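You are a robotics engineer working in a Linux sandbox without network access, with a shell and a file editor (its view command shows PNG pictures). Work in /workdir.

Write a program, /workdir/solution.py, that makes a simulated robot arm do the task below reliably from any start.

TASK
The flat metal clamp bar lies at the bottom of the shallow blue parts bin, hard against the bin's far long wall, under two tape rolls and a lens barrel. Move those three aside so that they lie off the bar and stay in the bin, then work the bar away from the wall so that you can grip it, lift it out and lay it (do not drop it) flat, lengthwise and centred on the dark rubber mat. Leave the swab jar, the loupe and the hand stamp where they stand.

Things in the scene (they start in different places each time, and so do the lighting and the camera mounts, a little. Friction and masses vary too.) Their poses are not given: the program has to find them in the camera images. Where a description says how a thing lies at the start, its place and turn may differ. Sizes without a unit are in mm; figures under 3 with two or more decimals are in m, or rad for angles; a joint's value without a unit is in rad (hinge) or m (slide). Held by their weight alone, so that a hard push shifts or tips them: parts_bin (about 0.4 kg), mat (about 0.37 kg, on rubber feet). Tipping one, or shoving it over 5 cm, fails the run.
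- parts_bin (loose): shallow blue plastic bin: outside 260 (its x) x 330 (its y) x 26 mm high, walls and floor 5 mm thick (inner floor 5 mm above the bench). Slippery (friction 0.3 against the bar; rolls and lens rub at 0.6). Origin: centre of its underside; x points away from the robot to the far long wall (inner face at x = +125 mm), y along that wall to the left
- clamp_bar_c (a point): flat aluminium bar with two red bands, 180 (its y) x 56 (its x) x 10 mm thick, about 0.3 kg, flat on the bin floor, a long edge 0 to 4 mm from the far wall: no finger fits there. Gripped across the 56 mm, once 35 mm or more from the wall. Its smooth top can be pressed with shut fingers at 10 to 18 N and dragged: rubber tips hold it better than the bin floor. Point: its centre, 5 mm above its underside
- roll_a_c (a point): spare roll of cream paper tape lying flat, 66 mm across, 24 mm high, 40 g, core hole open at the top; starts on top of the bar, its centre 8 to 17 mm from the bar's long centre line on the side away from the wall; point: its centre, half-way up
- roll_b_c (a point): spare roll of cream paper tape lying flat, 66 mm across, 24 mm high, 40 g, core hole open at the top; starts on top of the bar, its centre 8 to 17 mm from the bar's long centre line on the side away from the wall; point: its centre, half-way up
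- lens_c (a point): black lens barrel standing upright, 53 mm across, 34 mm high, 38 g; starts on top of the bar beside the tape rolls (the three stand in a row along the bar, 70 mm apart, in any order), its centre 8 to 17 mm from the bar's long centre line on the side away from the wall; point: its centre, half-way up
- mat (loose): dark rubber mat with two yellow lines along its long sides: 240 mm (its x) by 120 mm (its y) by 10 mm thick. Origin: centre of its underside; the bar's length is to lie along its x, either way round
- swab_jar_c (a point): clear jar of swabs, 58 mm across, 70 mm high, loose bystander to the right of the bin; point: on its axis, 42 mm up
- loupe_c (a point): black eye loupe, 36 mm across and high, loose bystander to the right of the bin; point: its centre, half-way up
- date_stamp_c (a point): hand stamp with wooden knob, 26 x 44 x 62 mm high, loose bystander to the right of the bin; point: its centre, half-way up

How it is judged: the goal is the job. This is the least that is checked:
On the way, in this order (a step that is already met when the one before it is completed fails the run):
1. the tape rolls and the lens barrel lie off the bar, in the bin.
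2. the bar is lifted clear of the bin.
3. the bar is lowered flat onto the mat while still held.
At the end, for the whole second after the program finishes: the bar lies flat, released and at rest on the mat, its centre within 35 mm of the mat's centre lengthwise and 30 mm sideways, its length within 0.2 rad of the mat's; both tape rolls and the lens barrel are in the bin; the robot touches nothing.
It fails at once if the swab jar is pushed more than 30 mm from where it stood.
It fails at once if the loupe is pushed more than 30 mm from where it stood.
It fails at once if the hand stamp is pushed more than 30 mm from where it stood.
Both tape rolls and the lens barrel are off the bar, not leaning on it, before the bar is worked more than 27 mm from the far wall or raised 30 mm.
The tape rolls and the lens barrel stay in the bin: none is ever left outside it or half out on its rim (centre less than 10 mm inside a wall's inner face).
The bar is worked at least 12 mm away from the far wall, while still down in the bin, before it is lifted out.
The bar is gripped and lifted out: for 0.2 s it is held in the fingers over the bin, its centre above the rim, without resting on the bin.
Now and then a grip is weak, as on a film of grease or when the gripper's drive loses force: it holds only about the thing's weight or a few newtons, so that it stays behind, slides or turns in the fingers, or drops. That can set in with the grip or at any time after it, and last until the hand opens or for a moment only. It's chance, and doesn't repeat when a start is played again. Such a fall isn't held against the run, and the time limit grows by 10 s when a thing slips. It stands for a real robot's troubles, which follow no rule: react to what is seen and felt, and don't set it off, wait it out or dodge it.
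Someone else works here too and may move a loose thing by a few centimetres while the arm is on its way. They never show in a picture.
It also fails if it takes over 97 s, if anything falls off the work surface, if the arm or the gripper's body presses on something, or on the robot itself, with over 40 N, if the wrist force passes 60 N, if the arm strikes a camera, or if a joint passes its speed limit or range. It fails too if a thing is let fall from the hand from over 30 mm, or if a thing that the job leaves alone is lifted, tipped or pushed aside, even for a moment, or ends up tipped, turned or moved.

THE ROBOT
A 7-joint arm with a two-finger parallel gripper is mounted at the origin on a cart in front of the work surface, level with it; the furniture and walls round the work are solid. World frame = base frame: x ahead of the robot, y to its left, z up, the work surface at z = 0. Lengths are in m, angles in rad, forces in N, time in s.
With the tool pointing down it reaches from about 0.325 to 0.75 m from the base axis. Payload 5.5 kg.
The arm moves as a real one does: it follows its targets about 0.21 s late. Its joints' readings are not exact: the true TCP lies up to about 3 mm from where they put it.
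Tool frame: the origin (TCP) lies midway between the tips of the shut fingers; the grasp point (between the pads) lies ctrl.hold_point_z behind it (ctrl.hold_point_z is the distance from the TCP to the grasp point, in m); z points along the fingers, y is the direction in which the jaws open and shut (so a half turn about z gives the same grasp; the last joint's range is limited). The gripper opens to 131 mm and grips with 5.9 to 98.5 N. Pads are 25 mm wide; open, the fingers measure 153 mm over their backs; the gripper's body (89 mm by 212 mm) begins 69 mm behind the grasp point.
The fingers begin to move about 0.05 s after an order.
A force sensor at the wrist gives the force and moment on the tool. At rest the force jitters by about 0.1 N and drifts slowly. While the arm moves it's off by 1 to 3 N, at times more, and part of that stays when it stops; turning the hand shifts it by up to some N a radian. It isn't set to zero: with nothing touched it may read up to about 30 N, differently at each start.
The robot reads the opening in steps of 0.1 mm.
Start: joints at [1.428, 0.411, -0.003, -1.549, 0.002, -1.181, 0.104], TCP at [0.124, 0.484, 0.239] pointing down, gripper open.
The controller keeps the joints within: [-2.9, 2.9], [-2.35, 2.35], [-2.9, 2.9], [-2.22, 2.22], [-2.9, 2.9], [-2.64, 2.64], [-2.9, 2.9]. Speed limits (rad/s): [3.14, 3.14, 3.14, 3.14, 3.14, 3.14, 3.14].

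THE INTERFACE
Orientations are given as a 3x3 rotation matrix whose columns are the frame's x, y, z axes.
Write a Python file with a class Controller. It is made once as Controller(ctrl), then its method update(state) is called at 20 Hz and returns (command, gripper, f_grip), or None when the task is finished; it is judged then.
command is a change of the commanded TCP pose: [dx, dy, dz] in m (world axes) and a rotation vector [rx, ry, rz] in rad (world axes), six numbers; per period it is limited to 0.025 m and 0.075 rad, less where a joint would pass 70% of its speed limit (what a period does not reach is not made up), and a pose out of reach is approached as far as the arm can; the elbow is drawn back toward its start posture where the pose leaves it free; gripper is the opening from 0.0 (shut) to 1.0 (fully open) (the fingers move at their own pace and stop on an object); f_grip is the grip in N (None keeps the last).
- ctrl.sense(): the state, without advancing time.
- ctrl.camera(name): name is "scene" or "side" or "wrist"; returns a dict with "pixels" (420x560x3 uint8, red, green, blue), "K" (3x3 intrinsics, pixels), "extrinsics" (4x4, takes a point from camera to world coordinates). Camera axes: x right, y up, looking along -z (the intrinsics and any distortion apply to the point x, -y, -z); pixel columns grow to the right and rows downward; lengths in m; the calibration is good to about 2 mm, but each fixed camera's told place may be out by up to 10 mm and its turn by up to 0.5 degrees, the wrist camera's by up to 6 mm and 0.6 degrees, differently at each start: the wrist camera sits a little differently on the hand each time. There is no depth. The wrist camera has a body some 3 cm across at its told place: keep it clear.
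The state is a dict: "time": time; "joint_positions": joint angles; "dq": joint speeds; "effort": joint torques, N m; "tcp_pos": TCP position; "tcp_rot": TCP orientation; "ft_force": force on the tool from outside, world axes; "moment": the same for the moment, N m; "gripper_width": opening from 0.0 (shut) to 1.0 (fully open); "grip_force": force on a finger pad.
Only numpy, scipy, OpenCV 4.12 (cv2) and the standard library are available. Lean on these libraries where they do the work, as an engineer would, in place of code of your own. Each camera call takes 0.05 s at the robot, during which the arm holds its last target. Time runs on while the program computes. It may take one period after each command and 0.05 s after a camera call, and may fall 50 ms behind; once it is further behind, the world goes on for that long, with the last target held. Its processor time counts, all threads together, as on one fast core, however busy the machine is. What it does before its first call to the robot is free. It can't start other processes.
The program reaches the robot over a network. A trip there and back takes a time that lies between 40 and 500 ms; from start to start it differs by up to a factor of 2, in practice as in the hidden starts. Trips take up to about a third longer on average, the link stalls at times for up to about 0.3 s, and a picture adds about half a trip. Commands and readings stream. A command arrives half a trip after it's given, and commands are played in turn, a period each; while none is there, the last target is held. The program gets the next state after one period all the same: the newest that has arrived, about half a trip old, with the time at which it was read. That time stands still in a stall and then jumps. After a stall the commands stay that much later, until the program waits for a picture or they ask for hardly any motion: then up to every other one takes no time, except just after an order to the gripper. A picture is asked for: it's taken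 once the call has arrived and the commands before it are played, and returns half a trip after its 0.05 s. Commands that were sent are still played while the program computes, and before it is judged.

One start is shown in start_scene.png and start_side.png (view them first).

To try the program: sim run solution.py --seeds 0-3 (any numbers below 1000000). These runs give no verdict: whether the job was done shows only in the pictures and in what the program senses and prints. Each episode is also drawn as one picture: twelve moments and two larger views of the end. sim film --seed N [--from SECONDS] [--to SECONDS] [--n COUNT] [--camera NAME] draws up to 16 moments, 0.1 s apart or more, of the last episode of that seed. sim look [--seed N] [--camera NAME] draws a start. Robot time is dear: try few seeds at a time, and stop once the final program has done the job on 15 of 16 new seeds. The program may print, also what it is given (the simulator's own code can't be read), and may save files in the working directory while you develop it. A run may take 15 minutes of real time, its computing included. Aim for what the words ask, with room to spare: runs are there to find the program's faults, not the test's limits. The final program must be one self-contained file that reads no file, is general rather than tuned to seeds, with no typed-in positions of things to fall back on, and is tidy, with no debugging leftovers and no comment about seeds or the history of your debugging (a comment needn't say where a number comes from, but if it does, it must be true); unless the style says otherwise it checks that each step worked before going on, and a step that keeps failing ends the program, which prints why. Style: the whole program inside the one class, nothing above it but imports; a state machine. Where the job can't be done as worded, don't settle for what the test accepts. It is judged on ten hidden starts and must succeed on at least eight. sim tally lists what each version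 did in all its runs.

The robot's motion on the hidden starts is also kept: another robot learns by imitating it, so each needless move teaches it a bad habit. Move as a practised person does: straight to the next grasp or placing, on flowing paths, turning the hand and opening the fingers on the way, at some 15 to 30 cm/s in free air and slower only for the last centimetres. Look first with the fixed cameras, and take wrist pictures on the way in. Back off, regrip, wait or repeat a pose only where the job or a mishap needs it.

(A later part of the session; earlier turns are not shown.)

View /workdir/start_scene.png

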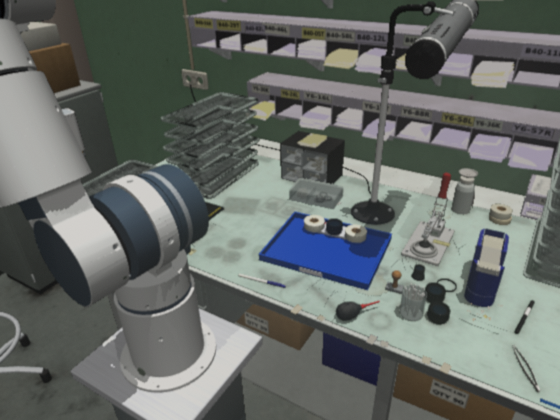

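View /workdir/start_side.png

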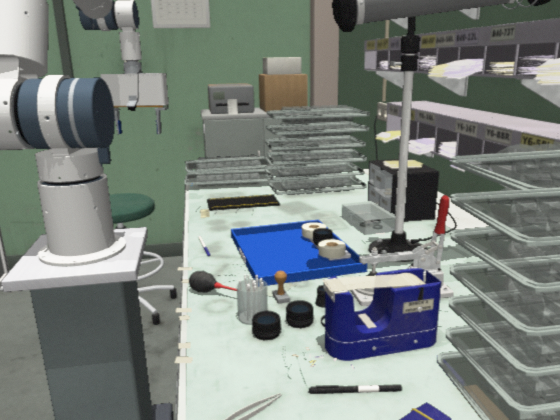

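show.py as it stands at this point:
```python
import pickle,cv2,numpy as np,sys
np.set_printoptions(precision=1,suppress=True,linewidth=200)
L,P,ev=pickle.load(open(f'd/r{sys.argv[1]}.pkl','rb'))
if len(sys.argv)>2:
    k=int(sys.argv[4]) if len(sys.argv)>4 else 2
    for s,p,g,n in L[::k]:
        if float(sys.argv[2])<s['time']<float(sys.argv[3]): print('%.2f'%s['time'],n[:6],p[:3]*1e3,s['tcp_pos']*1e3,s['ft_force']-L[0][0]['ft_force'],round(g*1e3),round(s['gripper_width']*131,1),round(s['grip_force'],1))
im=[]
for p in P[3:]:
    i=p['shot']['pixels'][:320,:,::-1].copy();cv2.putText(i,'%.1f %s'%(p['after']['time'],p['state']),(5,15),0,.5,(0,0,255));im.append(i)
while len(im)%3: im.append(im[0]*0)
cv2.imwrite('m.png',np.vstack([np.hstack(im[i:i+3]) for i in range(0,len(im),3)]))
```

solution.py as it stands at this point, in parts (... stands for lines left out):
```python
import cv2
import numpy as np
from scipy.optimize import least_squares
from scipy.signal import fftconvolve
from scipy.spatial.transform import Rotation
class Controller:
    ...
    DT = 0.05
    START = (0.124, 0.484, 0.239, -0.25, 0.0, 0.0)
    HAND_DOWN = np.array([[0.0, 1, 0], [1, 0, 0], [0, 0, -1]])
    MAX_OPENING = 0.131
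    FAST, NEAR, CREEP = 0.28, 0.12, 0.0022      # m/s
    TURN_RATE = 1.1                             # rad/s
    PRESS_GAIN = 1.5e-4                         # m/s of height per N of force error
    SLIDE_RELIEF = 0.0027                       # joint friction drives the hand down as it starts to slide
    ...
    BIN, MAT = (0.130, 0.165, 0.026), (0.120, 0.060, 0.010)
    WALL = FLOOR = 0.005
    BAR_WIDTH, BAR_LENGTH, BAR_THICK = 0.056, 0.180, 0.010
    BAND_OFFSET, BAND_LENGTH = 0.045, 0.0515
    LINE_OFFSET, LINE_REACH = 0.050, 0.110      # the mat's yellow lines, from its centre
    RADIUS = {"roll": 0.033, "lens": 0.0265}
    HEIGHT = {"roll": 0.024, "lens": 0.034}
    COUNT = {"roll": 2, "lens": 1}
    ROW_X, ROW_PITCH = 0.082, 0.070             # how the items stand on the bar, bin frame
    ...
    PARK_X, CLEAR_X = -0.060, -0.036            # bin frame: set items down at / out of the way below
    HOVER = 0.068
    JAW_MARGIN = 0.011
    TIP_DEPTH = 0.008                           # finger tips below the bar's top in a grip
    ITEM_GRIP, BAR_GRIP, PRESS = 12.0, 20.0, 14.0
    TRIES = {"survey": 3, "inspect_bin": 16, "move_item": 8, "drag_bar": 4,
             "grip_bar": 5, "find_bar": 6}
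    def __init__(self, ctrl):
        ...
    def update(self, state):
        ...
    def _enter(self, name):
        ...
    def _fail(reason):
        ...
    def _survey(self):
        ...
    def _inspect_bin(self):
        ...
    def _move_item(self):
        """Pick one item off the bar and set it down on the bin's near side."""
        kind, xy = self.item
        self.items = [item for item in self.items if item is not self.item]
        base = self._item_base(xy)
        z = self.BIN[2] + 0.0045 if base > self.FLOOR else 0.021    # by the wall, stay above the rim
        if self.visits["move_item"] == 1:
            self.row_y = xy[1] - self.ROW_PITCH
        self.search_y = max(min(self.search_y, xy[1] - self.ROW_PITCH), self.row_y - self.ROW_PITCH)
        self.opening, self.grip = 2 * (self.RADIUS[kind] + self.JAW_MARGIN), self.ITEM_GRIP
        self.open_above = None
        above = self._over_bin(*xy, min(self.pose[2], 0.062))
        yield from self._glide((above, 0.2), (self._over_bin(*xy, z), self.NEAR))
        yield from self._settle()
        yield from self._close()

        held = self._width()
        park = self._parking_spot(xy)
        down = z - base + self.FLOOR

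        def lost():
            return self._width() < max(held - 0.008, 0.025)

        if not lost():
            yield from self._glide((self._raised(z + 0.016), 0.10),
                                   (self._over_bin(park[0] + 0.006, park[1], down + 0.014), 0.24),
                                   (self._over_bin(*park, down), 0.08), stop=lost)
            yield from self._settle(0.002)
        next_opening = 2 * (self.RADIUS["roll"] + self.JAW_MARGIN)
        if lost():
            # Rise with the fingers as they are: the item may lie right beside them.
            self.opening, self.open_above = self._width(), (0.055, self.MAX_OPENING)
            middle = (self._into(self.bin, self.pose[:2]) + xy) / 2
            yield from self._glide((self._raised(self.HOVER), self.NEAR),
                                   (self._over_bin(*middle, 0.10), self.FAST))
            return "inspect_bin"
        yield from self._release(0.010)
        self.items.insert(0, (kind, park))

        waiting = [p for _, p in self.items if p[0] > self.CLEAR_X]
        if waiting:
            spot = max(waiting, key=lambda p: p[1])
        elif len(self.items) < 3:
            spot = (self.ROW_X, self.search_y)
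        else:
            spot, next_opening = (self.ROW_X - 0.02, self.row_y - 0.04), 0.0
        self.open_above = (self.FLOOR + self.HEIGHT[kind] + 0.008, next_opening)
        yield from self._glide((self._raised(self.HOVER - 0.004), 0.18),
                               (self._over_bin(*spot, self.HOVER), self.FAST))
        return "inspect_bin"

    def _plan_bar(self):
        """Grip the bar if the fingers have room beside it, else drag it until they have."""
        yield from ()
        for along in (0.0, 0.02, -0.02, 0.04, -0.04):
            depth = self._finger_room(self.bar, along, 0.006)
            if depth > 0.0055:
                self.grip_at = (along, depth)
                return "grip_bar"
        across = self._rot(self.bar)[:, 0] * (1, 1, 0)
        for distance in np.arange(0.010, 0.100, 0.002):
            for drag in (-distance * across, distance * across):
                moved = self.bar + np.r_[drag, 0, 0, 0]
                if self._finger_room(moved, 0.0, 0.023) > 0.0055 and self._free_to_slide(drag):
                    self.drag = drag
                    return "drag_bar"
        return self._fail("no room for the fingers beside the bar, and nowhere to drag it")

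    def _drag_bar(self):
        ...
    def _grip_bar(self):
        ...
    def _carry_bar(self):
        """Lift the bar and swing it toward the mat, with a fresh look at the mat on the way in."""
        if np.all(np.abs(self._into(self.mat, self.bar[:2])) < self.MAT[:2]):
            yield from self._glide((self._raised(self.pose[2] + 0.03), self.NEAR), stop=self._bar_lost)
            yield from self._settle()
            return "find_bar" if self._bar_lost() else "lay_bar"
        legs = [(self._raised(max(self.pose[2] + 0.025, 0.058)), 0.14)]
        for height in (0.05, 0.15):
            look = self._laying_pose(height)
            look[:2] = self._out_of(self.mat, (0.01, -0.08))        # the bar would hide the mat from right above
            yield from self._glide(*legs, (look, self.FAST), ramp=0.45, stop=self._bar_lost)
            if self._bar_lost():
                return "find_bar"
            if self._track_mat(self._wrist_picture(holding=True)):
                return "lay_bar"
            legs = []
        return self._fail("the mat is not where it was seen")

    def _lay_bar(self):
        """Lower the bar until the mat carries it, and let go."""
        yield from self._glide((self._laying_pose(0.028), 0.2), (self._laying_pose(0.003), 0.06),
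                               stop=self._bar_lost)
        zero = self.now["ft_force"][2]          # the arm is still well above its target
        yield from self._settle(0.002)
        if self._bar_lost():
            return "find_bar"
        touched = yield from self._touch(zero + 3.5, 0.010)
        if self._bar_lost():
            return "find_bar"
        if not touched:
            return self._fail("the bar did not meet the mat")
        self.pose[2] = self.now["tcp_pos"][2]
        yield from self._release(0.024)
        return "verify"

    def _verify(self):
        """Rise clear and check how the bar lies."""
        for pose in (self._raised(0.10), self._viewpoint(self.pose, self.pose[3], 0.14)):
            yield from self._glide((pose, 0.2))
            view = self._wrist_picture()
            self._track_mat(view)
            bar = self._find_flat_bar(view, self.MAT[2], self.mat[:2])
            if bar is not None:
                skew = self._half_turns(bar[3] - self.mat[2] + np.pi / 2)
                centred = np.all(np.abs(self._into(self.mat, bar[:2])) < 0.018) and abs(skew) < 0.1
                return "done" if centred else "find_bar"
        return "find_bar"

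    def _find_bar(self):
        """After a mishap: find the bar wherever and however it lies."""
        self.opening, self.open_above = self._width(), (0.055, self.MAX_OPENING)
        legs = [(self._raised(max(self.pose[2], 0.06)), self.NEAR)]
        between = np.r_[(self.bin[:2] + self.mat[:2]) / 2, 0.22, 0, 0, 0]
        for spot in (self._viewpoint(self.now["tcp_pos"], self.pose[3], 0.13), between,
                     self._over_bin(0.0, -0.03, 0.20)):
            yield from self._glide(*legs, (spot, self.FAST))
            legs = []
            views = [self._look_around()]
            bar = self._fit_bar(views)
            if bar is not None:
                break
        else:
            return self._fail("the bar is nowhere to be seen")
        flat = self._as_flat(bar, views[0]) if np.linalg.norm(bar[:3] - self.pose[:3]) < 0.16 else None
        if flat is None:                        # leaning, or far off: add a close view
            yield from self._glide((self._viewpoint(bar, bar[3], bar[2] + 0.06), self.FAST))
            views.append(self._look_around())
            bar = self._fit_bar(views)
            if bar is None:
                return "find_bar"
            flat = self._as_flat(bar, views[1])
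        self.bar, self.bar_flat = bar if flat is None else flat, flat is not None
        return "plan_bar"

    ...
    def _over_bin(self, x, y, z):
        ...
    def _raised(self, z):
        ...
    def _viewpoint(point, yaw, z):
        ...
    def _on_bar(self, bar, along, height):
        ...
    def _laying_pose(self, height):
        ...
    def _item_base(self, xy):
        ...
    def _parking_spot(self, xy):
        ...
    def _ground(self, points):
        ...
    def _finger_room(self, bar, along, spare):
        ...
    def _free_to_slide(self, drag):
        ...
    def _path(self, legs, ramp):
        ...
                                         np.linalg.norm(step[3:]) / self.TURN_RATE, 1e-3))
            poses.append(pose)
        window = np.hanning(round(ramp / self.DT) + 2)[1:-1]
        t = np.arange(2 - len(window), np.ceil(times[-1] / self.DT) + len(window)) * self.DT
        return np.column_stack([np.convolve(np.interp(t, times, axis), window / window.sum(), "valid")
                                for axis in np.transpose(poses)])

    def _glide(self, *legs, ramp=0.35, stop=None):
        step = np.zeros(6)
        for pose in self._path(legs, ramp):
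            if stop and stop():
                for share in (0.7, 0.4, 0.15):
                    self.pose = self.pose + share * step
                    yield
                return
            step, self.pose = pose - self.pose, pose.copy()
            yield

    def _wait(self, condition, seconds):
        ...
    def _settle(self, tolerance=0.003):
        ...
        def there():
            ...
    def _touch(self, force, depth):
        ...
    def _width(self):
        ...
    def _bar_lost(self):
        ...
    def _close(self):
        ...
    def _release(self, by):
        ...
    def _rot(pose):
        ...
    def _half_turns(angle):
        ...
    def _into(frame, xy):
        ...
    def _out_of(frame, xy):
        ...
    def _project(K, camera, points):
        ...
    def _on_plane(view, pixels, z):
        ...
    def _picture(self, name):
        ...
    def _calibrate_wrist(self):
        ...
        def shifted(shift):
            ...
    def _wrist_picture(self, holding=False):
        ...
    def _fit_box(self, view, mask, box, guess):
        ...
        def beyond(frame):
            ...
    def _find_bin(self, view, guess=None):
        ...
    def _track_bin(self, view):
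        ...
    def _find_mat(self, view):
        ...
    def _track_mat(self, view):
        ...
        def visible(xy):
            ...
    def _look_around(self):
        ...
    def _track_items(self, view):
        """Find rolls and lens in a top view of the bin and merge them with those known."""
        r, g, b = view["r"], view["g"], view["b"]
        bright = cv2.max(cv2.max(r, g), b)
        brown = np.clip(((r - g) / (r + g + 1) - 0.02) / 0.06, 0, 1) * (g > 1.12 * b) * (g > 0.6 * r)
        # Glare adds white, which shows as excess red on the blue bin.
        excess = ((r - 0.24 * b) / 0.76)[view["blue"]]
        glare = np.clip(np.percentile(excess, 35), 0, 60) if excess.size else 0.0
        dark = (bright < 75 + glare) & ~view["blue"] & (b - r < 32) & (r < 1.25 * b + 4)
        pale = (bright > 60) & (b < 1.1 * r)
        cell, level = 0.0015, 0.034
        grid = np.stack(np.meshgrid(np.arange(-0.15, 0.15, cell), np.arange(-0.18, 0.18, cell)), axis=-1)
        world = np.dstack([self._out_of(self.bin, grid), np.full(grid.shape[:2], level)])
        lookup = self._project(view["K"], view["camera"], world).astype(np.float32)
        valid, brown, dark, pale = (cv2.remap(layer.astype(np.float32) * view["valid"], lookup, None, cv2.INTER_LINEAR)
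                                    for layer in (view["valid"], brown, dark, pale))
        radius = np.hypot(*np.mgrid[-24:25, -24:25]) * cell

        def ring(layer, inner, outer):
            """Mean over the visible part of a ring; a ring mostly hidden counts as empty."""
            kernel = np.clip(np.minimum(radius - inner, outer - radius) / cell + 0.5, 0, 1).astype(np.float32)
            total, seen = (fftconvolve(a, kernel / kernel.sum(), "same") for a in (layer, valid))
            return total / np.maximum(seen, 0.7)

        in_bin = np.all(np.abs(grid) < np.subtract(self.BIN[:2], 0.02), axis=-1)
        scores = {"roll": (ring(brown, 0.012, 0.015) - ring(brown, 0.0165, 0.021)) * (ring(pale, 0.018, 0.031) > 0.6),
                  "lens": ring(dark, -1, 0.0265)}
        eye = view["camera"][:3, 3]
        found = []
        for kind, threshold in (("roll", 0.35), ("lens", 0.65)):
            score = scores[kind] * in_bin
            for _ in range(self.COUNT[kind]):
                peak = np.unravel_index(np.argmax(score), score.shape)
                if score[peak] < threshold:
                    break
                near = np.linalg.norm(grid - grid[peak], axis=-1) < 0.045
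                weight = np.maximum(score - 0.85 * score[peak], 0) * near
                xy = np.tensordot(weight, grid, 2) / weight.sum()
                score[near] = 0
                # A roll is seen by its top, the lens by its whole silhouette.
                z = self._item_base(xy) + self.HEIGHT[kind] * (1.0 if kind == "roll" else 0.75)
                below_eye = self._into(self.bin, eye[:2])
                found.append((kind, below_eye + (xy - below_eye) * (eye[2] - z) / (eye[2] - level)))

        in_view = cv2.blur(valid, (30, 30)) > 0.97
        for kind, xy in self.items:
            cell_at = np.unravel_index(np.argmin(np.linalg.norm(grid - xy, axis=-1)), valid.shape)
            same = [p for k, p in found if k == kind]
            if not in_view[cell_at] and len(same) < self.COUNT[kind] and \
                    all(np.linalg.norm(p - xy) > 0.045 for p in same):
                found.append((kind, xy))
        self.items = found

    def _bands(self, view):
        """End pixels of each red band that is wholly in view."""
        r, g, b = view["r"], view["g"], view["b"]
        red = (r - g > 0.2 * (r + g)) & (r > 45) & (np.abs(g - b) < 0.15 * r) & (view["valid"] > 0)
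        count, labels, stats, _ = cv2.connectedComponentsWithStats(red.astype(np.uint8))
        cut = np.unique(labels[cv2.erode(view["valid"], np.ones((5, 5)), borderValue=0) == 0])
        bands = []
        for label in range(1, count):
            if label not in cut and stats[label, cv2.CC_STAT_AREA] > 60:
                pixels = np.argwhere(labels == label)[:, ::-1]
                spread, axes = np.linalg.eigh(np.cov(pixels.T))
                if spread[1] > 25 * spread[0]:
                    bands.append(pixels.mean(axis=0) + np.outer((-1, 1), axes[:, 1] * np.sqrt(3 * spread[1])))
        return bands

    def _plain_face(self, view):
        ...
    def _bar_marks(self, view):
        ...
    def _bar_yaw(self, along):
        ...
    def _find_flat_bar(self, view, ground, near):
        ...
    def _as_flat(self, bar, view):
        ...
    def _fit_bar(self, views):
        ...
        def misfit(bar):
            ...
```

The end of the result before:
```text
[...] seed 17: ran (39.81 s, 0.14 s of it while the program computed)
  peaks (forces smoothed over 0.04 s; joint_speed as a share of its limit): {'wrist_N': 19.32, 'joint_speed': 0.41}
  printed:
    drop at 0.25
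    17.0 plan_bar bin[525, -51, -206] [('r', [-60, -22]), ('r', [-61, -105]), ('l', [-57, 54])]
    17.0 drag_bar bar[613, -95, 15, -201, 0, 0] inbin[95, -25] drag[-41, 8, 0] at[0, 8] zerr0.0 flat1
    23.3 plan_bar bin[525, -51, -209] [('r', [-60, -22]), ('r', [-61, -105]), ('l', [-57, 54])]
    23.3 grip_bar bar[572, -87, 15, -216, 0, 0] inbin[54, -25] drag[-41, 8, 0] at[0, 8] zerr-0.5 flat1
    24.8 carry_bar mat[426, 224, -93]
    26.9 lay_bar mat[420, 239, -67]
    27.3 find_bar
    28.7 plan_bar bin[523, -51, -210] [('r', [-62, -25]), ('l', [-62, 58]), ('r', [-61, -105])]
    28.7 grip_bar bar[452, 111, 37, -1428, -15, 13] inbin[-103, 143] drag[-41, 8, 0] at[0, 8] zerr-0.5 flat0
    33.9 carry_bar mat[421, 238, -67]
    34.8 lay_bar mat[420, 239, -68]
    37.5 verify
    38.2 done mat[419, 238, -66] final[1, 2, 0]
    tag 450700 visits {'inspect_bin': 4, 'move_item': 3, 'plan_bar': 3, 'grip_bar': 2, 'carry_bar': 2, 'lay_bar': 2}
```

```bash
cd /workdir; python3 show.py 463044 28.6 36 4; python3 show.py 474023; cp m.png m2.png; python3 show.py 474231; python3 -c "
import cv2,numpy as np;cv2.imwrite('m.png',np.vstack([cv2.imread('m.png')[320:],cv2.imread('m2.png')[320:]]))"
```

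View /workdir/m.png

```text
28.91 grip_b [399.8 265.  128.4] [400.5 266.6 127.1] [-4.6  3.8  0.2] 78 130.8 0.0
29.11 grip_b [413.4 256.1 105.6] [399.4 265.5 128.4] [-4.5  4.   0.5] 78 119.9 0.0
29.31 grip_b [432.8 243.3  73. ] [403.4 263.4 125.5] [-5.   4.7  1.1] 78 81.0 0.0
29.51 grip_b [449.6 232.2  42.9] [418.4 254.  100.1] [-4.4  3.9 -0.1] 78 78.1 0.0
29.71 grip_b [452.7 230.2  25.9] [437.1 241.1  68.8] [-3.9  3.   0.1] 78 78.1 0.0
29.91 grip_b [452.7 230.2  11.9] [449.5 232.   41.5] [-3.7  3.3 -0. ] 78 78.1 0.0
30.11 grip_b [452.7 230.2   2.2] [452.3 231.2  24.1] [-4.8  3.2  0.2] 78 78.1 0.0
30.31 grip_b [452.7 230.2   1.5] [452.5 231.    9.9] [-4.2  3.1  0.3] 78 78.1 0.0
30.51 grip_b [452.7 230.2   1.5] [452.5 230.6   2.7] [-4.7  3.2  0.4] 0 78.1 0.0
30.71 grip_b [452.7 230.2   1.5] [452.8 230.6   1.3] [-4.3  2.9  0.5] 0 66.8 0.0
30.92 carry_ [452.7 230.2   2.2] [452.6 230.4   1. ] [-7.9  3.8 16.9] 0 55.8 20.0
31.12 carry_ [452.7 230.2  16.2] [452.8 230.3   0.6] [-7.7  4.8 22.6] 0 55.8 20.0
31.31 carry_ [452.4 231.2  42.9] [451.9 230.    0.8] [-4.3  3.7 -5.3] 0 55.8 20.0
31.51 carry_ [447.8 250.5  58.9] [449.6 228.8  19.1] [-3.9  3.4 -3.9] 0 55.8 20.0
31.71 carry_ [443.2 270.1  61.4] [451.2 236.   44.3] [-4.2  3.5 -3.4] 0 55.8 20.0
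32.12 lay_ba [443.1 273.1  61. ] [443.9 270.4  62.5] [-5.2  4.8 -3.3] 0 55.8 20.0
32.32 lay_ba [445.8 300.   53.6] [444.1 271.3  62.8] [-4.6  4.  -3.4] 0 55.8 20.0
32.52 lay_ba [449.6 337.1  43.1] [446.  278.8  59.6] [-4.7  2.4 -2.5] 0 55.8 20.0
32.73 lay_ba [451.  351.5  31.6] [447.3 310.6  50.3] [-4.4  3.9 -3.8] 0 55.8 20.0
32.92 lay_ba [451.  351.6  19.9] [449.4 339.9  39.7] [-4.8  4.8 -3.7] 0 55.8 20.0
33.12 lay_ba [451.  351.6  14.6] [449.6 348.3  28.5] [-4.2  3.6 -3.6] 0 55.8 20.0
33.32 lay_ba [451.  351.6  14.5] [450.3 353.5  19.1] [-4.7  4.4 -4.4] 0 55.8 20.0
33.52 lay_ba [451.  351.6  14.3] [452.2 353.6  15.8] [-4.6  4.  -3.9] 0 55.8 20.0
33.73 lay_ba [451.  351.6  13.8] [451.3 352.2  14. ] [-4.7  3.9 -3.6] 0 55.8 20.0
33.92 lay_ba [451.  351.6  13.4] [450.8 351.6  12.7] [-5.1  4.2 -3.5] 0 55.8 20.0
34.11 lay_ba [451.  351.6  12.9] [450.5 351.3  11.7] [-5.   4.1 -3.7] 0 55.8 20.0
34.32 lay_ba [451.  351.6  12.5] [450.3 351.2  11.1] [-4.8  4.4 -3.7] 0 55.8 20.0
34.52 lay_ba [451.  351.6  12.1] [451.  351.8  12. ] [-4.5  4.3 -3.5] 0 55.8 20.0
34.72 lay_ba [451.  351.6  11.6] [451.1 351.9  11.8] [-4.5  4.1 -3.5] 0 55.8 20.0
34.90 lay_ba [451.  351.6  11.2] [451.1 351.9  11.5] [-4.8  4.4 -3.6] 0 55.8 20.0
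35.12 lay_ba [451.  351.6  10.7] [451.1 351.9  11.1] [-4.6  4.1 -3.7] 0 55.8 20.0
35.33 lay_ba [451.  351.6  10.3] [451.1 351.9  10.8] [-5.   4.1 -2.4] 0 55.8 20.0
35.52 lay_ba [451.  351.6  10.8] [451.1 351.9  10.8] [-6.5  3.8  3. ] 80 55.8 20.0
35.72 lay_ba [451.  351.6  10.8] [451.1 351.9  10.7] [-8.3  3.7  9.5] 80 55.8 20.0
35.91 verify [451.  351.6  22.8] [451.6 352.3  10.2] [-4.7  4.3  0.9] 80 77.9 0.3
```

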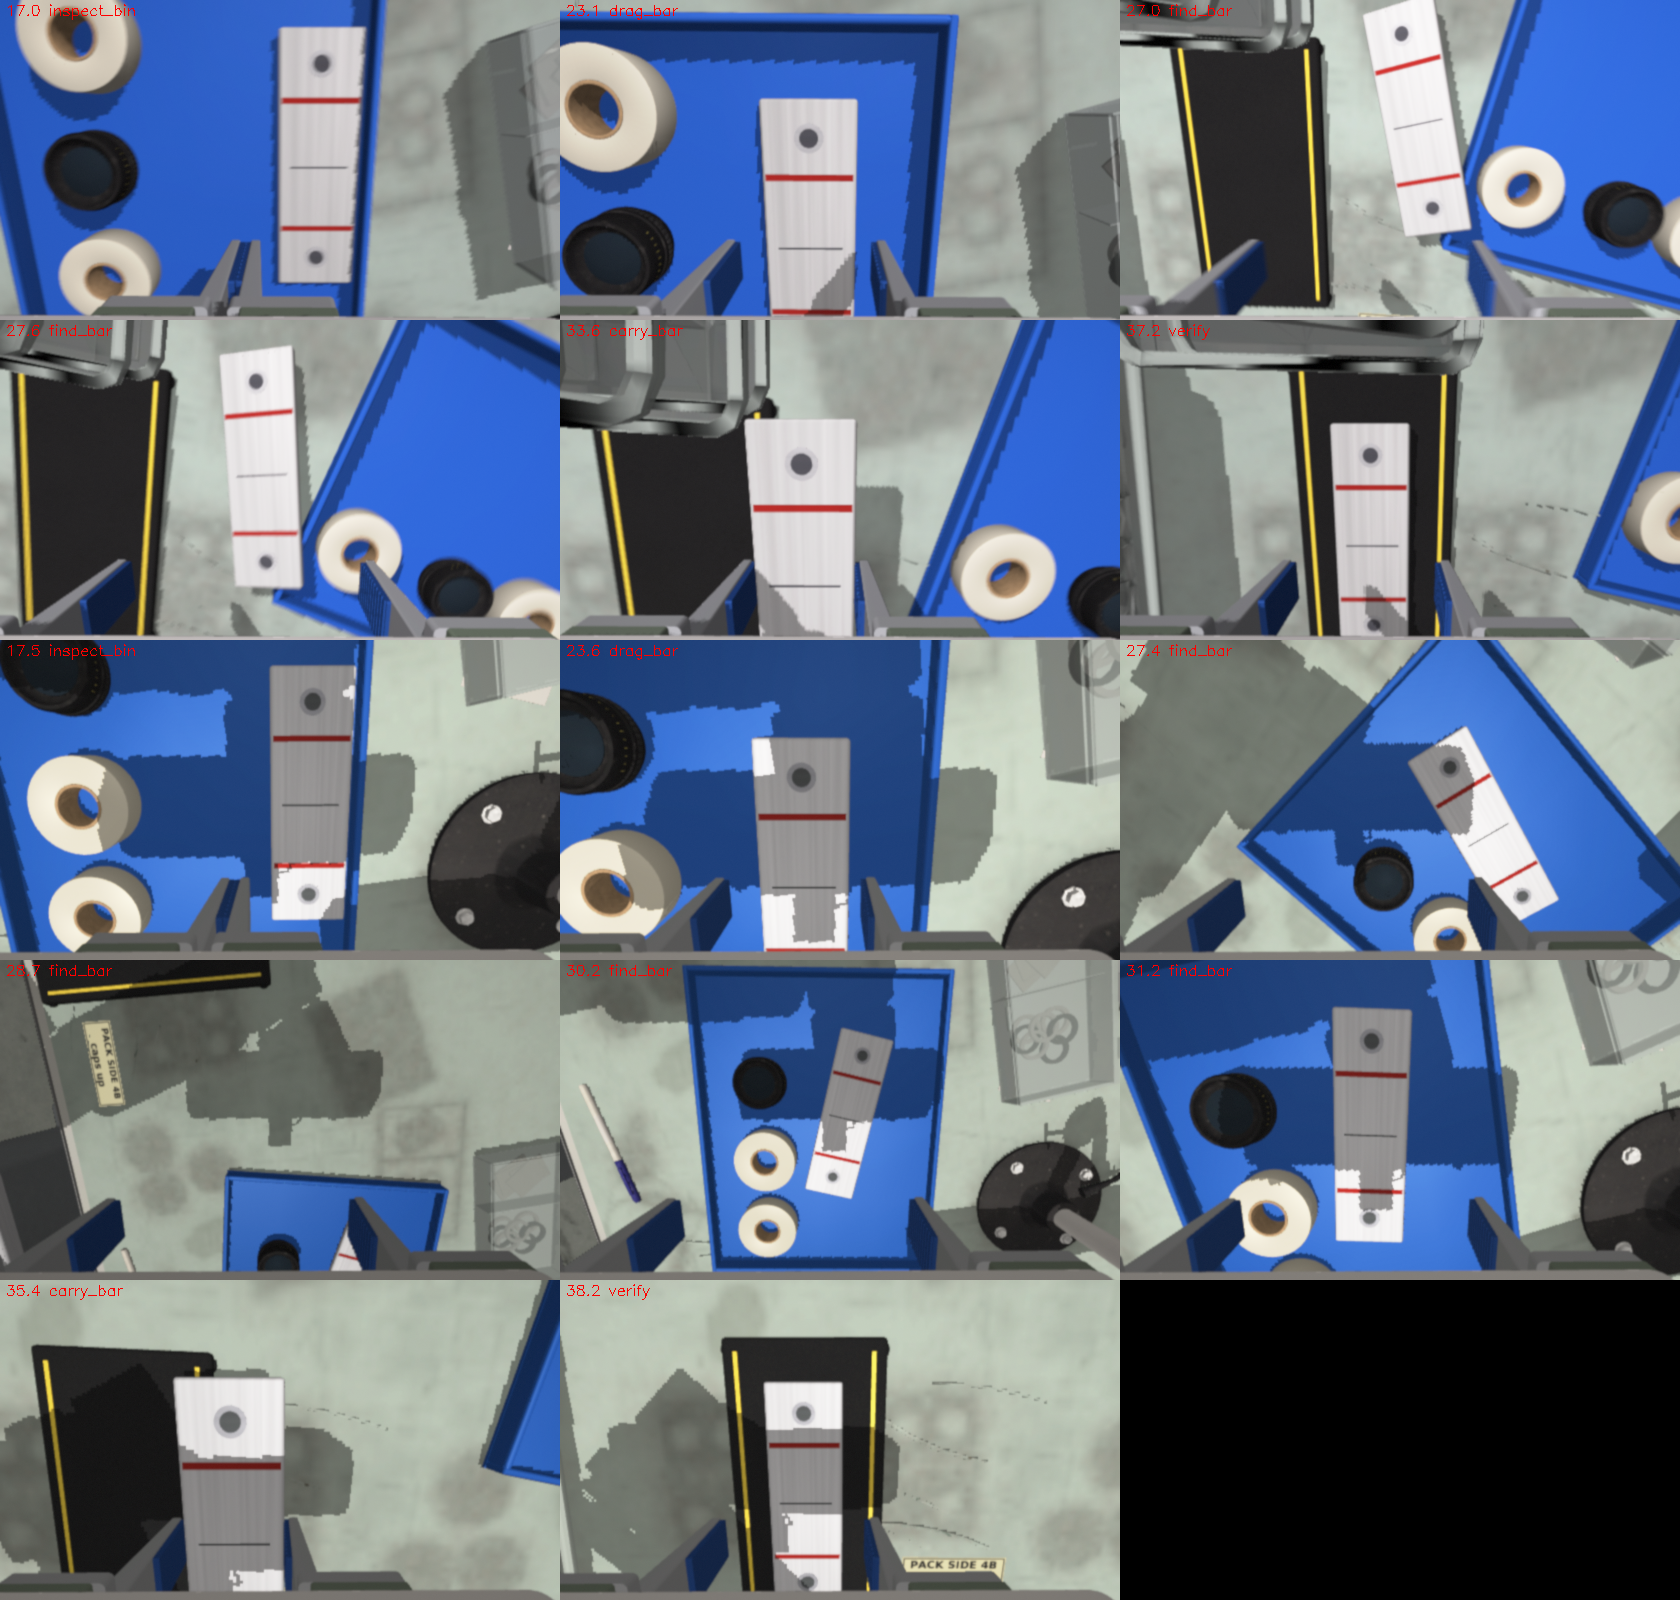

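```bash
cd /workdir; python3 - <<'E'
s=open('solution.py').read()
def rep(a,b):
    global s
    assert s.count(a)==1,(a,s.count(a)); s=s.replace(a,b)
rep("(0.01, -0.08))        #","(0.0, -0.085))        #")
rep('''        between = np.r_[(self.bin[:2] + self.mat[:2]) / 2, 0.22, 0, 0, 0]
        for spot in (self._viewpoint(self.now["tcp_pos"], self.pose[3], 0.13), between,
                     self._over_bin(0.0, -0.03, 0.20)):
''','''        here = self.now["tcp_pos"]
        overviews = [self._over_bin(0.0, -0.03, 0.20), self._over_bin(-0.04, 0.17, 0.22),
                     self._viewpoint(self.mat, self.mat[2] - np.pi / 2, 0.20)]
        overviews.sort(key=lambda spot: np.linalg.norm(spot[:2] - here[:2]))
        for spot in (self._viewpoint(here, self.pose[3], 0.13), *overviews):
''')
rep("np.all(np.abs(self._into(self.mat, bar[:2])) < 0.018)","np.all(np.abs(self._into(self.mat, bar[:2])) < (0.024, 0.018))")
rep("        yield from ()\n","        yield from ()                           # deciding takes no period\n")
open('solution.py','w').write(s)
E
cat > inj2.py <<'E'
B2=Controller
class Controller(B2):
    def __init__(s,ctrl):
        super().__init__(ctrl); k=int(open('k.txt').read()); open('k.txt','w').write(str(k+1))
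        s.at=eval(open('at.txt').read())[k]; s.left={}; print('drop at',s.at)
    def update(s,st):
        r=super().update(st)
        if r and s.state=='move_item' and s.opening==0:
            n=s.visits['move_item']
            if n in s.at and n not in s.left and s.item[1][0]-s._into(s.bin,s.pose[:2])[0]>s.at[n]: s.left[n]=2; s.w=st['gripper_width']+.04
            if s.left.get(n): s.left[n]-=1; return r[0],s.w+.08,r[2]
        return r
E
echo 0 > k.txt; echo '[{1:.07,3:.09,5:.11},{1:.10,3:.06,5:.08},{1:.085,3:.12,4:.075}]' > at.txt; cat solution.py devtail.py inj2.py > dev.py; for s in 18 19 20; do sim run dev.py --seeds $s | grep -vE "drawn|1 run"| cut -c1-150; done
```

```text
seed 18: stopped at 6.82 s: the force at the wrist passed 60 N (6.82 s, 0.07 s of it while the program computed)
  peaks (forces smoothed over 0.04 s; joint_speed as a share of its limit): {'wrist_N': 62.63, 'joint_speed': 0.24}; upsets: ['mat was moved 35 mm at 
  printed:
    drop at {1: 0.07, 3: 0.09, 5: 0.11}
    3.8 inspect_bin bin[569, -17, -186] []
    3.8 move_item bin[556, -12, -181] [('r', [88, 9]), ('l', [86, 78])]
seed 19: ran (23.42 s, 0.07 s of it while the program computed)
  peaks (forces smoothed over 0.04 s; joint_speed as a share of its limit): {'wrist_N': 16.27, 'joint_speed': 0.23}
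  printed:
    drop at {1: 0.1, 3: 0.06, 5: 0.08}
    3.7 inspect_bin bin[528, -20, -181] []
    3.7 move_item bin[538, -23, -191] [('r', [81, 90]), ('r', [81, 21])]
    8.0 inspect_bin
    9.0 inspect_bin bin[539, -25, -192] [('r', [81, 21])]
    9.9 inspect_bin bin[538, -25, -194] [('r', [82, 22]), ('r', [3, 96])]
    10.8 inspect_bin bin[538, -23, -189] [('r', [82, 22])]
    11.7 inspect_bin bin[538, -25, -193] [('r', [82, 21]), ('r', [3, 96])]
    12.6 inspect_bin bin[538, -23, -189] [('r', [82, 21])]
    13.6 inspect_bin bin[538, -25, -193] [('r', [82, 21]), ('r', [3, 96])]
    14.6 inspect_bin bin[538, -23, -189] [('r', [82, 21])]
    15.5 inspect_bin bin[538, -25, -193] [('r', [82, 21]), ('r', [3, 96])]
    16.5 inspect_bin bin[538, -23, -189] [('r', [82, 21])]
    17.4 inspect_bin bin[538, -25, -194] [('r', [82, 21]), ('r', [3, 96])]
    18.3 inspect_bin bin[538, -23, -189] [('r', [82, 21])]
    19.2 inspect_bin bin[538, -25, -193] [('r', [82, 21]), ('r', [3, 96])]
    20.1 inspect_bin bin[538, -23, -190] [('r', [82, 21])]
    21.1 inspect_bin bin[538, -24, -192] [('r', [3, 96]), ('r', [82, 21])]
    22.0 inspect_bin bin[538, -23, -190] [('r', [82, 21])]
    Giving up: step 'inspect_bin' did not work in 16 tries
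    tag 457180 visits {'inspect_bin': 17}
seed 20: ran (39.64 s, 0.07 s of it while the program computed)
  peaks (forces smoothed over 0.04 s; joint_speed as a share of its limit): {'wrist_N': 25.04, 'joint_speed': 0.42}; upsets: ['mat was moved 26 mm at 
  printed:
    drop at {1: 0.085, 3: 0.12, 4: 0.075}
    3.6 inspect_bin bin[579, -29, 13] []
    3.6 move_item bin[564, -23, 2] [('r', [85, 36])]
    7.7 inspect_bin
    7.7 move_item bin[564, -24, 1] [('r', [15, 38])]
    11.7 inspect_bin
    11.7 move_item bin[564, -24, 4] [('r', [-59, 50]), ('l', [81, -33])]
    16.6 inspect_bin
    16.6 move_item bin[564, -24, 5] [('r', [84, -102]), ('l', [-64, -35]), ('r', [-59, 50])]
    20.4 inspect_bin
    20.4 move_item bin[565, -21, 2] [('r', [26, -109]), ('l', [-62, -38]), ('r', [-59, 50])]
    24.4 inspect_bin
    24.4 plan_bar bin[564, -21, 6] [('r', [-59, 48]), ('l', [-61, -38]), ('r', [-60, -118])]
    24.4 drag_bar bar[659, -56, 15, -2, 0, 0] inbin[95, -35] drag[-44, 0, 0] at[0, 8] zerr0.0 flat1
    30.8 plan_bar bin[564, -21, 6] [('r', [-59, 48]), ('l', [-61, -38]), ('r', [-60, -118])]
    30.8 grip_bar bar[617, -56, 15, 8, 0, 0] inbin[53, -35] drag[-44, 0, 0] at[0, 8] zerr-0.5 flat1
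    32.2 carry_bar mat[413, 280, 92]
    34.4 lay_bar mat[379, 326, 109]
    37.2 verify
    38.0 done mat[378, 325, 111] final[-1, 2, -14]
    tag 472443 visits {'inspect_bin': 6, 'move_item': 5, 'plan_bar': 2}
```

```bash
cd /workdir; python3 show.py 457180; python3 -c "
import cv2;cv2.imwrite('m.png',cv2.imread('m.png')[:640])"; sim film --seed 18 --from 5.9 --to 6.8 --n 8 --camera wrist
```

View /workdir/m.png

```text
picture: /workdir/pics/part_0_18.png
```

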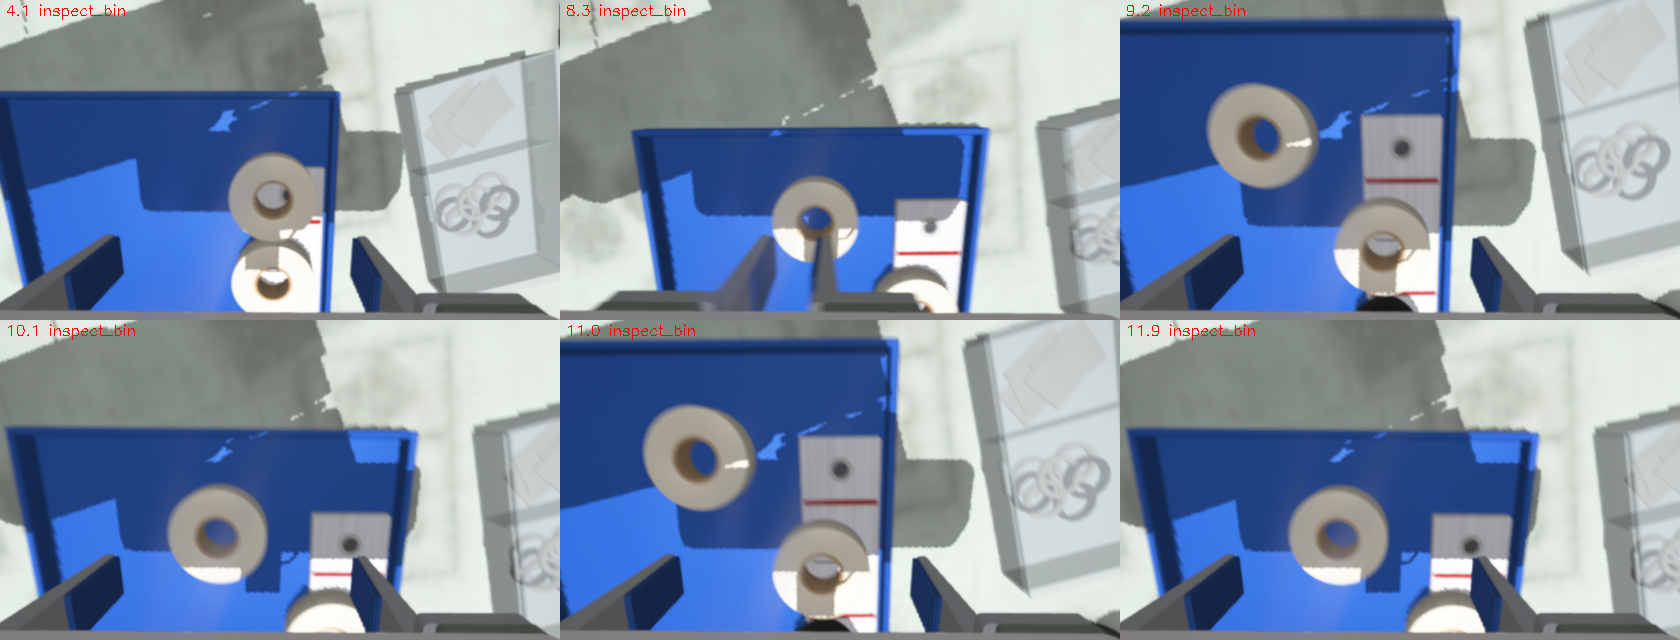

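```bash
cd /workdir; cat > marg2.py <<'E'
import pickle,cv2,numpy as np,glob,sys
src=open('solution.py').read()
src=src.replace("        eye = view[\"camera\"][:3, 3]\n        found = []","        self.dbg=(scores,in_bin,grid,valid)\n        eye = view[\"camera\"][:3, 3]\n        found = []")
B0='np.clip(((r - g) / (r + g + 1) - 0.02) / 0.06, 0, 1) * (g > 1.12 * b) * (g > 0.6 * r)'
S0='(ring(brown, 0.012, 0.015) - ring(brown, 0.0165, 0.021)) * (ring(pale, 0.018, 0.031) > 0.6)'
assert B0 in src and S0 in src
V={'old':(B0,S0),
'A':('np.clip(((r - g) / (r + g + 1) - 0.01) / 0.07, 0, 1) * (g > 0.95 * b) * (g > 0.6 * r)','(ring(brown, 0.011, 0.015) - ring(brown, 0.017, 0.026)) * (ring(pale, 0.018, 0.031) > 0.75)'),
'B':('np.clip(((r - g) / (r + g + 1)) / 0.10, 0, 1) * (g > 0.9 * b) * (g > 0.6 * r)','(ring(brown, 0.011, 0.015) - ring(brown, 0.017, 0.026)) * (ring(pale, 0.018, 0.031) > 0.75)'),
}
class W:
    def camera(s,n): return d[n]
    def sense(s): return d['st']
PP=[(f,p) for f in sorted(glob.glob('d/r*.pkl')) for p in pickle.load(open(f,'rb'))[1][3:] if p['state']=='inspect_bin']
def run(C,p,deg):
    global d
    sh=dict(p['shot'])
    if deg: sh['pixels']=(cv2.GaussianBlur(sh['pixels'],(0,0),deg[0])*(1-deg[1]/255)+deg[1]).astype('u1')
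    d={'wrist':sh,'st':p['after']};c=C(W());c.__dict__.update(p['mem']);c.now=p['now'];v=c._wrist_picture();c._track_bin(v);c.items=[];c._track_items(v);return c
CL={}
for k,(b,s) in V.items():
    G={};exec(src.replace(B0,b).replace(S0,s),G);CL[k]=G['Controller']
for k,C in CL.items():
  for deg in (None,(2,35)):
    T=[];F=[];LT=[];LF=[];E=[];BE=[]
    for f,p in PP:
        c0=run(CL['old'],p,None);c=run(C,p,deg);sc,inb,grid,valid=c.dbg;BE.append(np.abs(c.bin-c0.bin)[:2].max())
        for kind,TT,FF in (('roll',T,F),('lens',LT,LF)):
            s=sc[kind]*inb;far=np.ones(s.shape,bool)
            known=[x for q,x in c0.items if q==kind]
            for x in known+[x for q,x in p['mem']['items'] if q==kind]: far&=np.linalg.norm(grid-x,axis=-1)>.04
            far&=cv2.blur(valid,(24,24))>.9
            for x in known:
                n=np.linalg.norm(grid-x,axis=-1)<.012
                if cv2.blur(valid,(30,30))[n].mean()>.97:
                    TT.append(s[n].max())
                    if kind=='roll': E+=[np.linalg.norm(y-x) for q,y in c.items if q==kind and np.linalg.norm(y-x)<.03]
            FF.append((s*far).max())
    q=lambda a:(np.array(a)*100).astype(int)
    print(k,deg,'roll true',q(sorted(T)[:6]),'false',q(sorted(F)[-12:]),'err',np.round(max(E)*1e3,1),'| lens true',q(sorted(LT)[:3]),'false',q(sorted(LF)[-4:]),'bin',np.round(max(BE)*1e3,1))
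E
OMP_NUM_THREADS=1 python3 marg2.py
```

```text
old None roll true [41 45 47 51 53 54] false [0 0 0 0 0 0 0 0 1 1 4 6] err 0.0 | lens true [86 90 93] false [31 31 33 34] bin 0.0
old (2, 35) roll true [0 0 0 2 4 4] false [0 0 0 0 0 0 0 0 0 0 0 1] err 1.9 | lens true [92 93 94] false [32 33 34 36] bin 2.1
A None roll true [43 45 49 55 55 57] false [11 11 11 11 11 11 12 12 12 13 13 14] err 1.0 | lens true [86 90 93] false [31 31 33 34] bin 0.0
A (2, 35) roll true [34 34 34 35 36 36] false [20 20 20 20 21 21 21 21 21 22 22 23] err 2.9 | lens true [92 93 94] false [32 33 34 36] bin 2.1
B None roll true [43 44 44 44 44 44] false [10 10 10 10 11 11 11 12 12 12 12 14] err 1.0 | lens true [86 90 93] false [31 31 33 34] bin 0.0
B (2, 35) roll true [25 26 26 26 26 26] false [20 20 20 20 20 20 20 20 20 21 21 22] err 1.8 | lens true [92 93 94] false [32 33 34 36] bin 2.1
```

```bash
cd /workdir; python3 - <<'E'
s=open('solution.py').read()
def rep(a,b):
    global s
    assert s.count(a)==1,(a,s.count(a)); s=s.replace(a,b)
def between(a,b,new):
    global s
    i=s.index(a);j=s.index(b,i); s=s[:i]+new+s[j:]
rep('np.clip(((r - g) / (r + g + 1) - 0.02) / 0.06, 0, 1) * (g > 1.12 * b) * (g > 0.6 * r)','np.clip(((r - g) / (r + g + 1) - 0.01) / 0.07, 0, 1) * (g > 1.03 * b) * (g > 0.6 * r)')
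between('        scores = {"roll"','        eye = view["camera"][:3, 3]\n        found','''        core = ring(brown, 0.011, 0.015) - ring(brown, 0.017, 0.026)
        scores = {"roll": core * (ring(pale, 0.018, 0.031) > 0.7), "lens": ring(dark, -1, 0.0265)}
''')
rep('("roll", 0.35)','("roll", 0.25)')
rep("r - g > 0.2 * (r + g)","r - g > 0.14 * (r + g)");rep("0.0515","0.052")
between('''        if not lost():
            yield from self._glide((self._raised(z + 0.016)''','''        next_opening = 2''','''        # Were the item to slip out, the fingers would shut above it.  So the tips go
        # no lower than its top would be until they are known to hold it at that height.
        top = self.FLOOR + self.HEIGHT[kind]
        low = min(top - 0.001, down + 0.008)
        if not lost():
            yield from self._glide((self._raised(z + 0.013), 0.10),
                                   (self._over_bin(*(xy + 0.4 * (park - xy)), z + 0.010), 0.22),
                                   (self._over_bin(*(xy + 0.7 * (park - xy)), low), 0.22),
                                   (self._over_bin(*park, low), 0.22), stop=lost)
            yield from self._wait(lambda: lost() or self.now["tcp_pos"][2] < top and
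                                  np.linalg.norm(self.now["tcp_pos"][:2] - self.pose[:2]) < 0.05, 0.7)
        if not lost():
            yield from self._glide((self._raised(down), 0.06), ramp=0.25, stop=lost)
            yield from self._settle(0.002)
''')
between('''        yield from self._glide((self._laying_pose(0.028)''','''        touched =''','''        # As with the items: the tips stop level with a fallen bar's top until the grip is confirmed there.
        yield from self._glide((self._laying_pose(0.028), 0.2), (self._laying_pose(self.grip_at[1] - 0.001), 0.07),
                               stop=self._bar_lost)
        zero = self.now["ft_force"][2]          # the arm is still well above its target
        yield from self._settle(0.002)
        if not self._bar_lost():
            yield from self._glide((self._laying_pose(0.002), 0.012), ramp=0.15, stop=self._bar_lost)
        if self._bar_lost():
            return "find_bar"
''')
rep('''                for share in (0.7''','''                step[2] = max(step[2], 0.0)
                for share in (0.7''')
rep('''    def _glide(self, *legs, ramp=0.35, stop=None):
''','''    def _glide(self, *legs, ramp=0.35, stop=None):
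        """Follow the legs; if `stop()` turns true, brake without going any lower."""
''')
open('solution.py','w').write(s)
E
cat > deg.py <<'E'
import pickle,cv2,numpy as np,glob,collections
from solution import Controller as C
class W:
    def camera(s,n): return d[n]
    def sense(s): return d['st']
def run(p,deg):
    global d
    sh=dict(p['shot'])
    if deg: sh['pixels']=(cv2.GaussianBlur(sh['pixels'],(0,0),deg[0])*(1-deg[1]/255)+deg[1]).astype('u1')
    d={'wrist':sh,'st':p['after']};c=C(W());c.__dict__.update(p['mem']);c.now=p['now'];v=c._wrist_picture(p['state']=='carry_bar');c._track_bin(v);c.items=[];c._track_items(v)
    m=c._track_mat(v) if p['state'] in('carry_bar','verify') else None
    b=c._find_flat_bar(v,.01 if p['state']=='verify' else .005,p['after']['tcp_pos'][:2]) if p['state'] in('drag_bar','verify') or (p['state']=='inspect_bin' and len(p['mem']['items'])==3 and max(x[0] for k,x in p['mem']['items'])<0) else 0
    return c,m,b
N=collections.Counter()
for f in sorted(glob.glob('d/r*.pkl')):
    for p in pickle.load(open(f,'rb'))[1][3:]:
        c0,m0,b0=run(p,None);N['n']+=1
        if m0 is False or b0 is None: print('clean miss',f,p['state'],m0,b0)
        for deg in((2,35),(1,55),(2.5,0)):
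            c,m,b=run(p,deg)
            if m0 and (not m or np.abs(c.mat-c0.mat)[:2].max()>.005): N[deg,'mat',bool(m)]+=1
            if isinstance(b0,np.ndarray) and (b is None or np.abs(b-b0)[:2].max()>.003): N[deg,'bar',b is not None]+=1
            if p['state']=='inspect_bin':
                here=c0._into(c0.bin,p['after']['tcp_pos'][:2])
                for k,x in c0.items:
                    if np.linalg.norm(x-here)<.04 and not any(q==k and np.linalg.norm(x-y)<.004 for q,y in c.items): N[deg,'miss',k]+=1
                for k,x in c.items:
                    if not any(q==k and np.linalg.norm(x-y)<.03 for q,y in c0.items+p['mem']['items']): N[deg,'extra',k]+=1;print(f,deg,k,x.round(3),here.round(3))
print(N)
E
OMP_NUM_THREADS=1 python3 deg.py
```

```text
Counter({'n': 143, ((1, 55), 'miss', 'roll'): 12, ((2, 35), 'miss', 'roll'): 9, ((2.5, 0), 'miss', 'roll'): 4, ((2, 35), 'mat', True): 1, ((1, 55), 'mat', False): 1, ((1, 55), 'mat', True): 1, ((1, 55), 'miss', 'lens'): 1})
```

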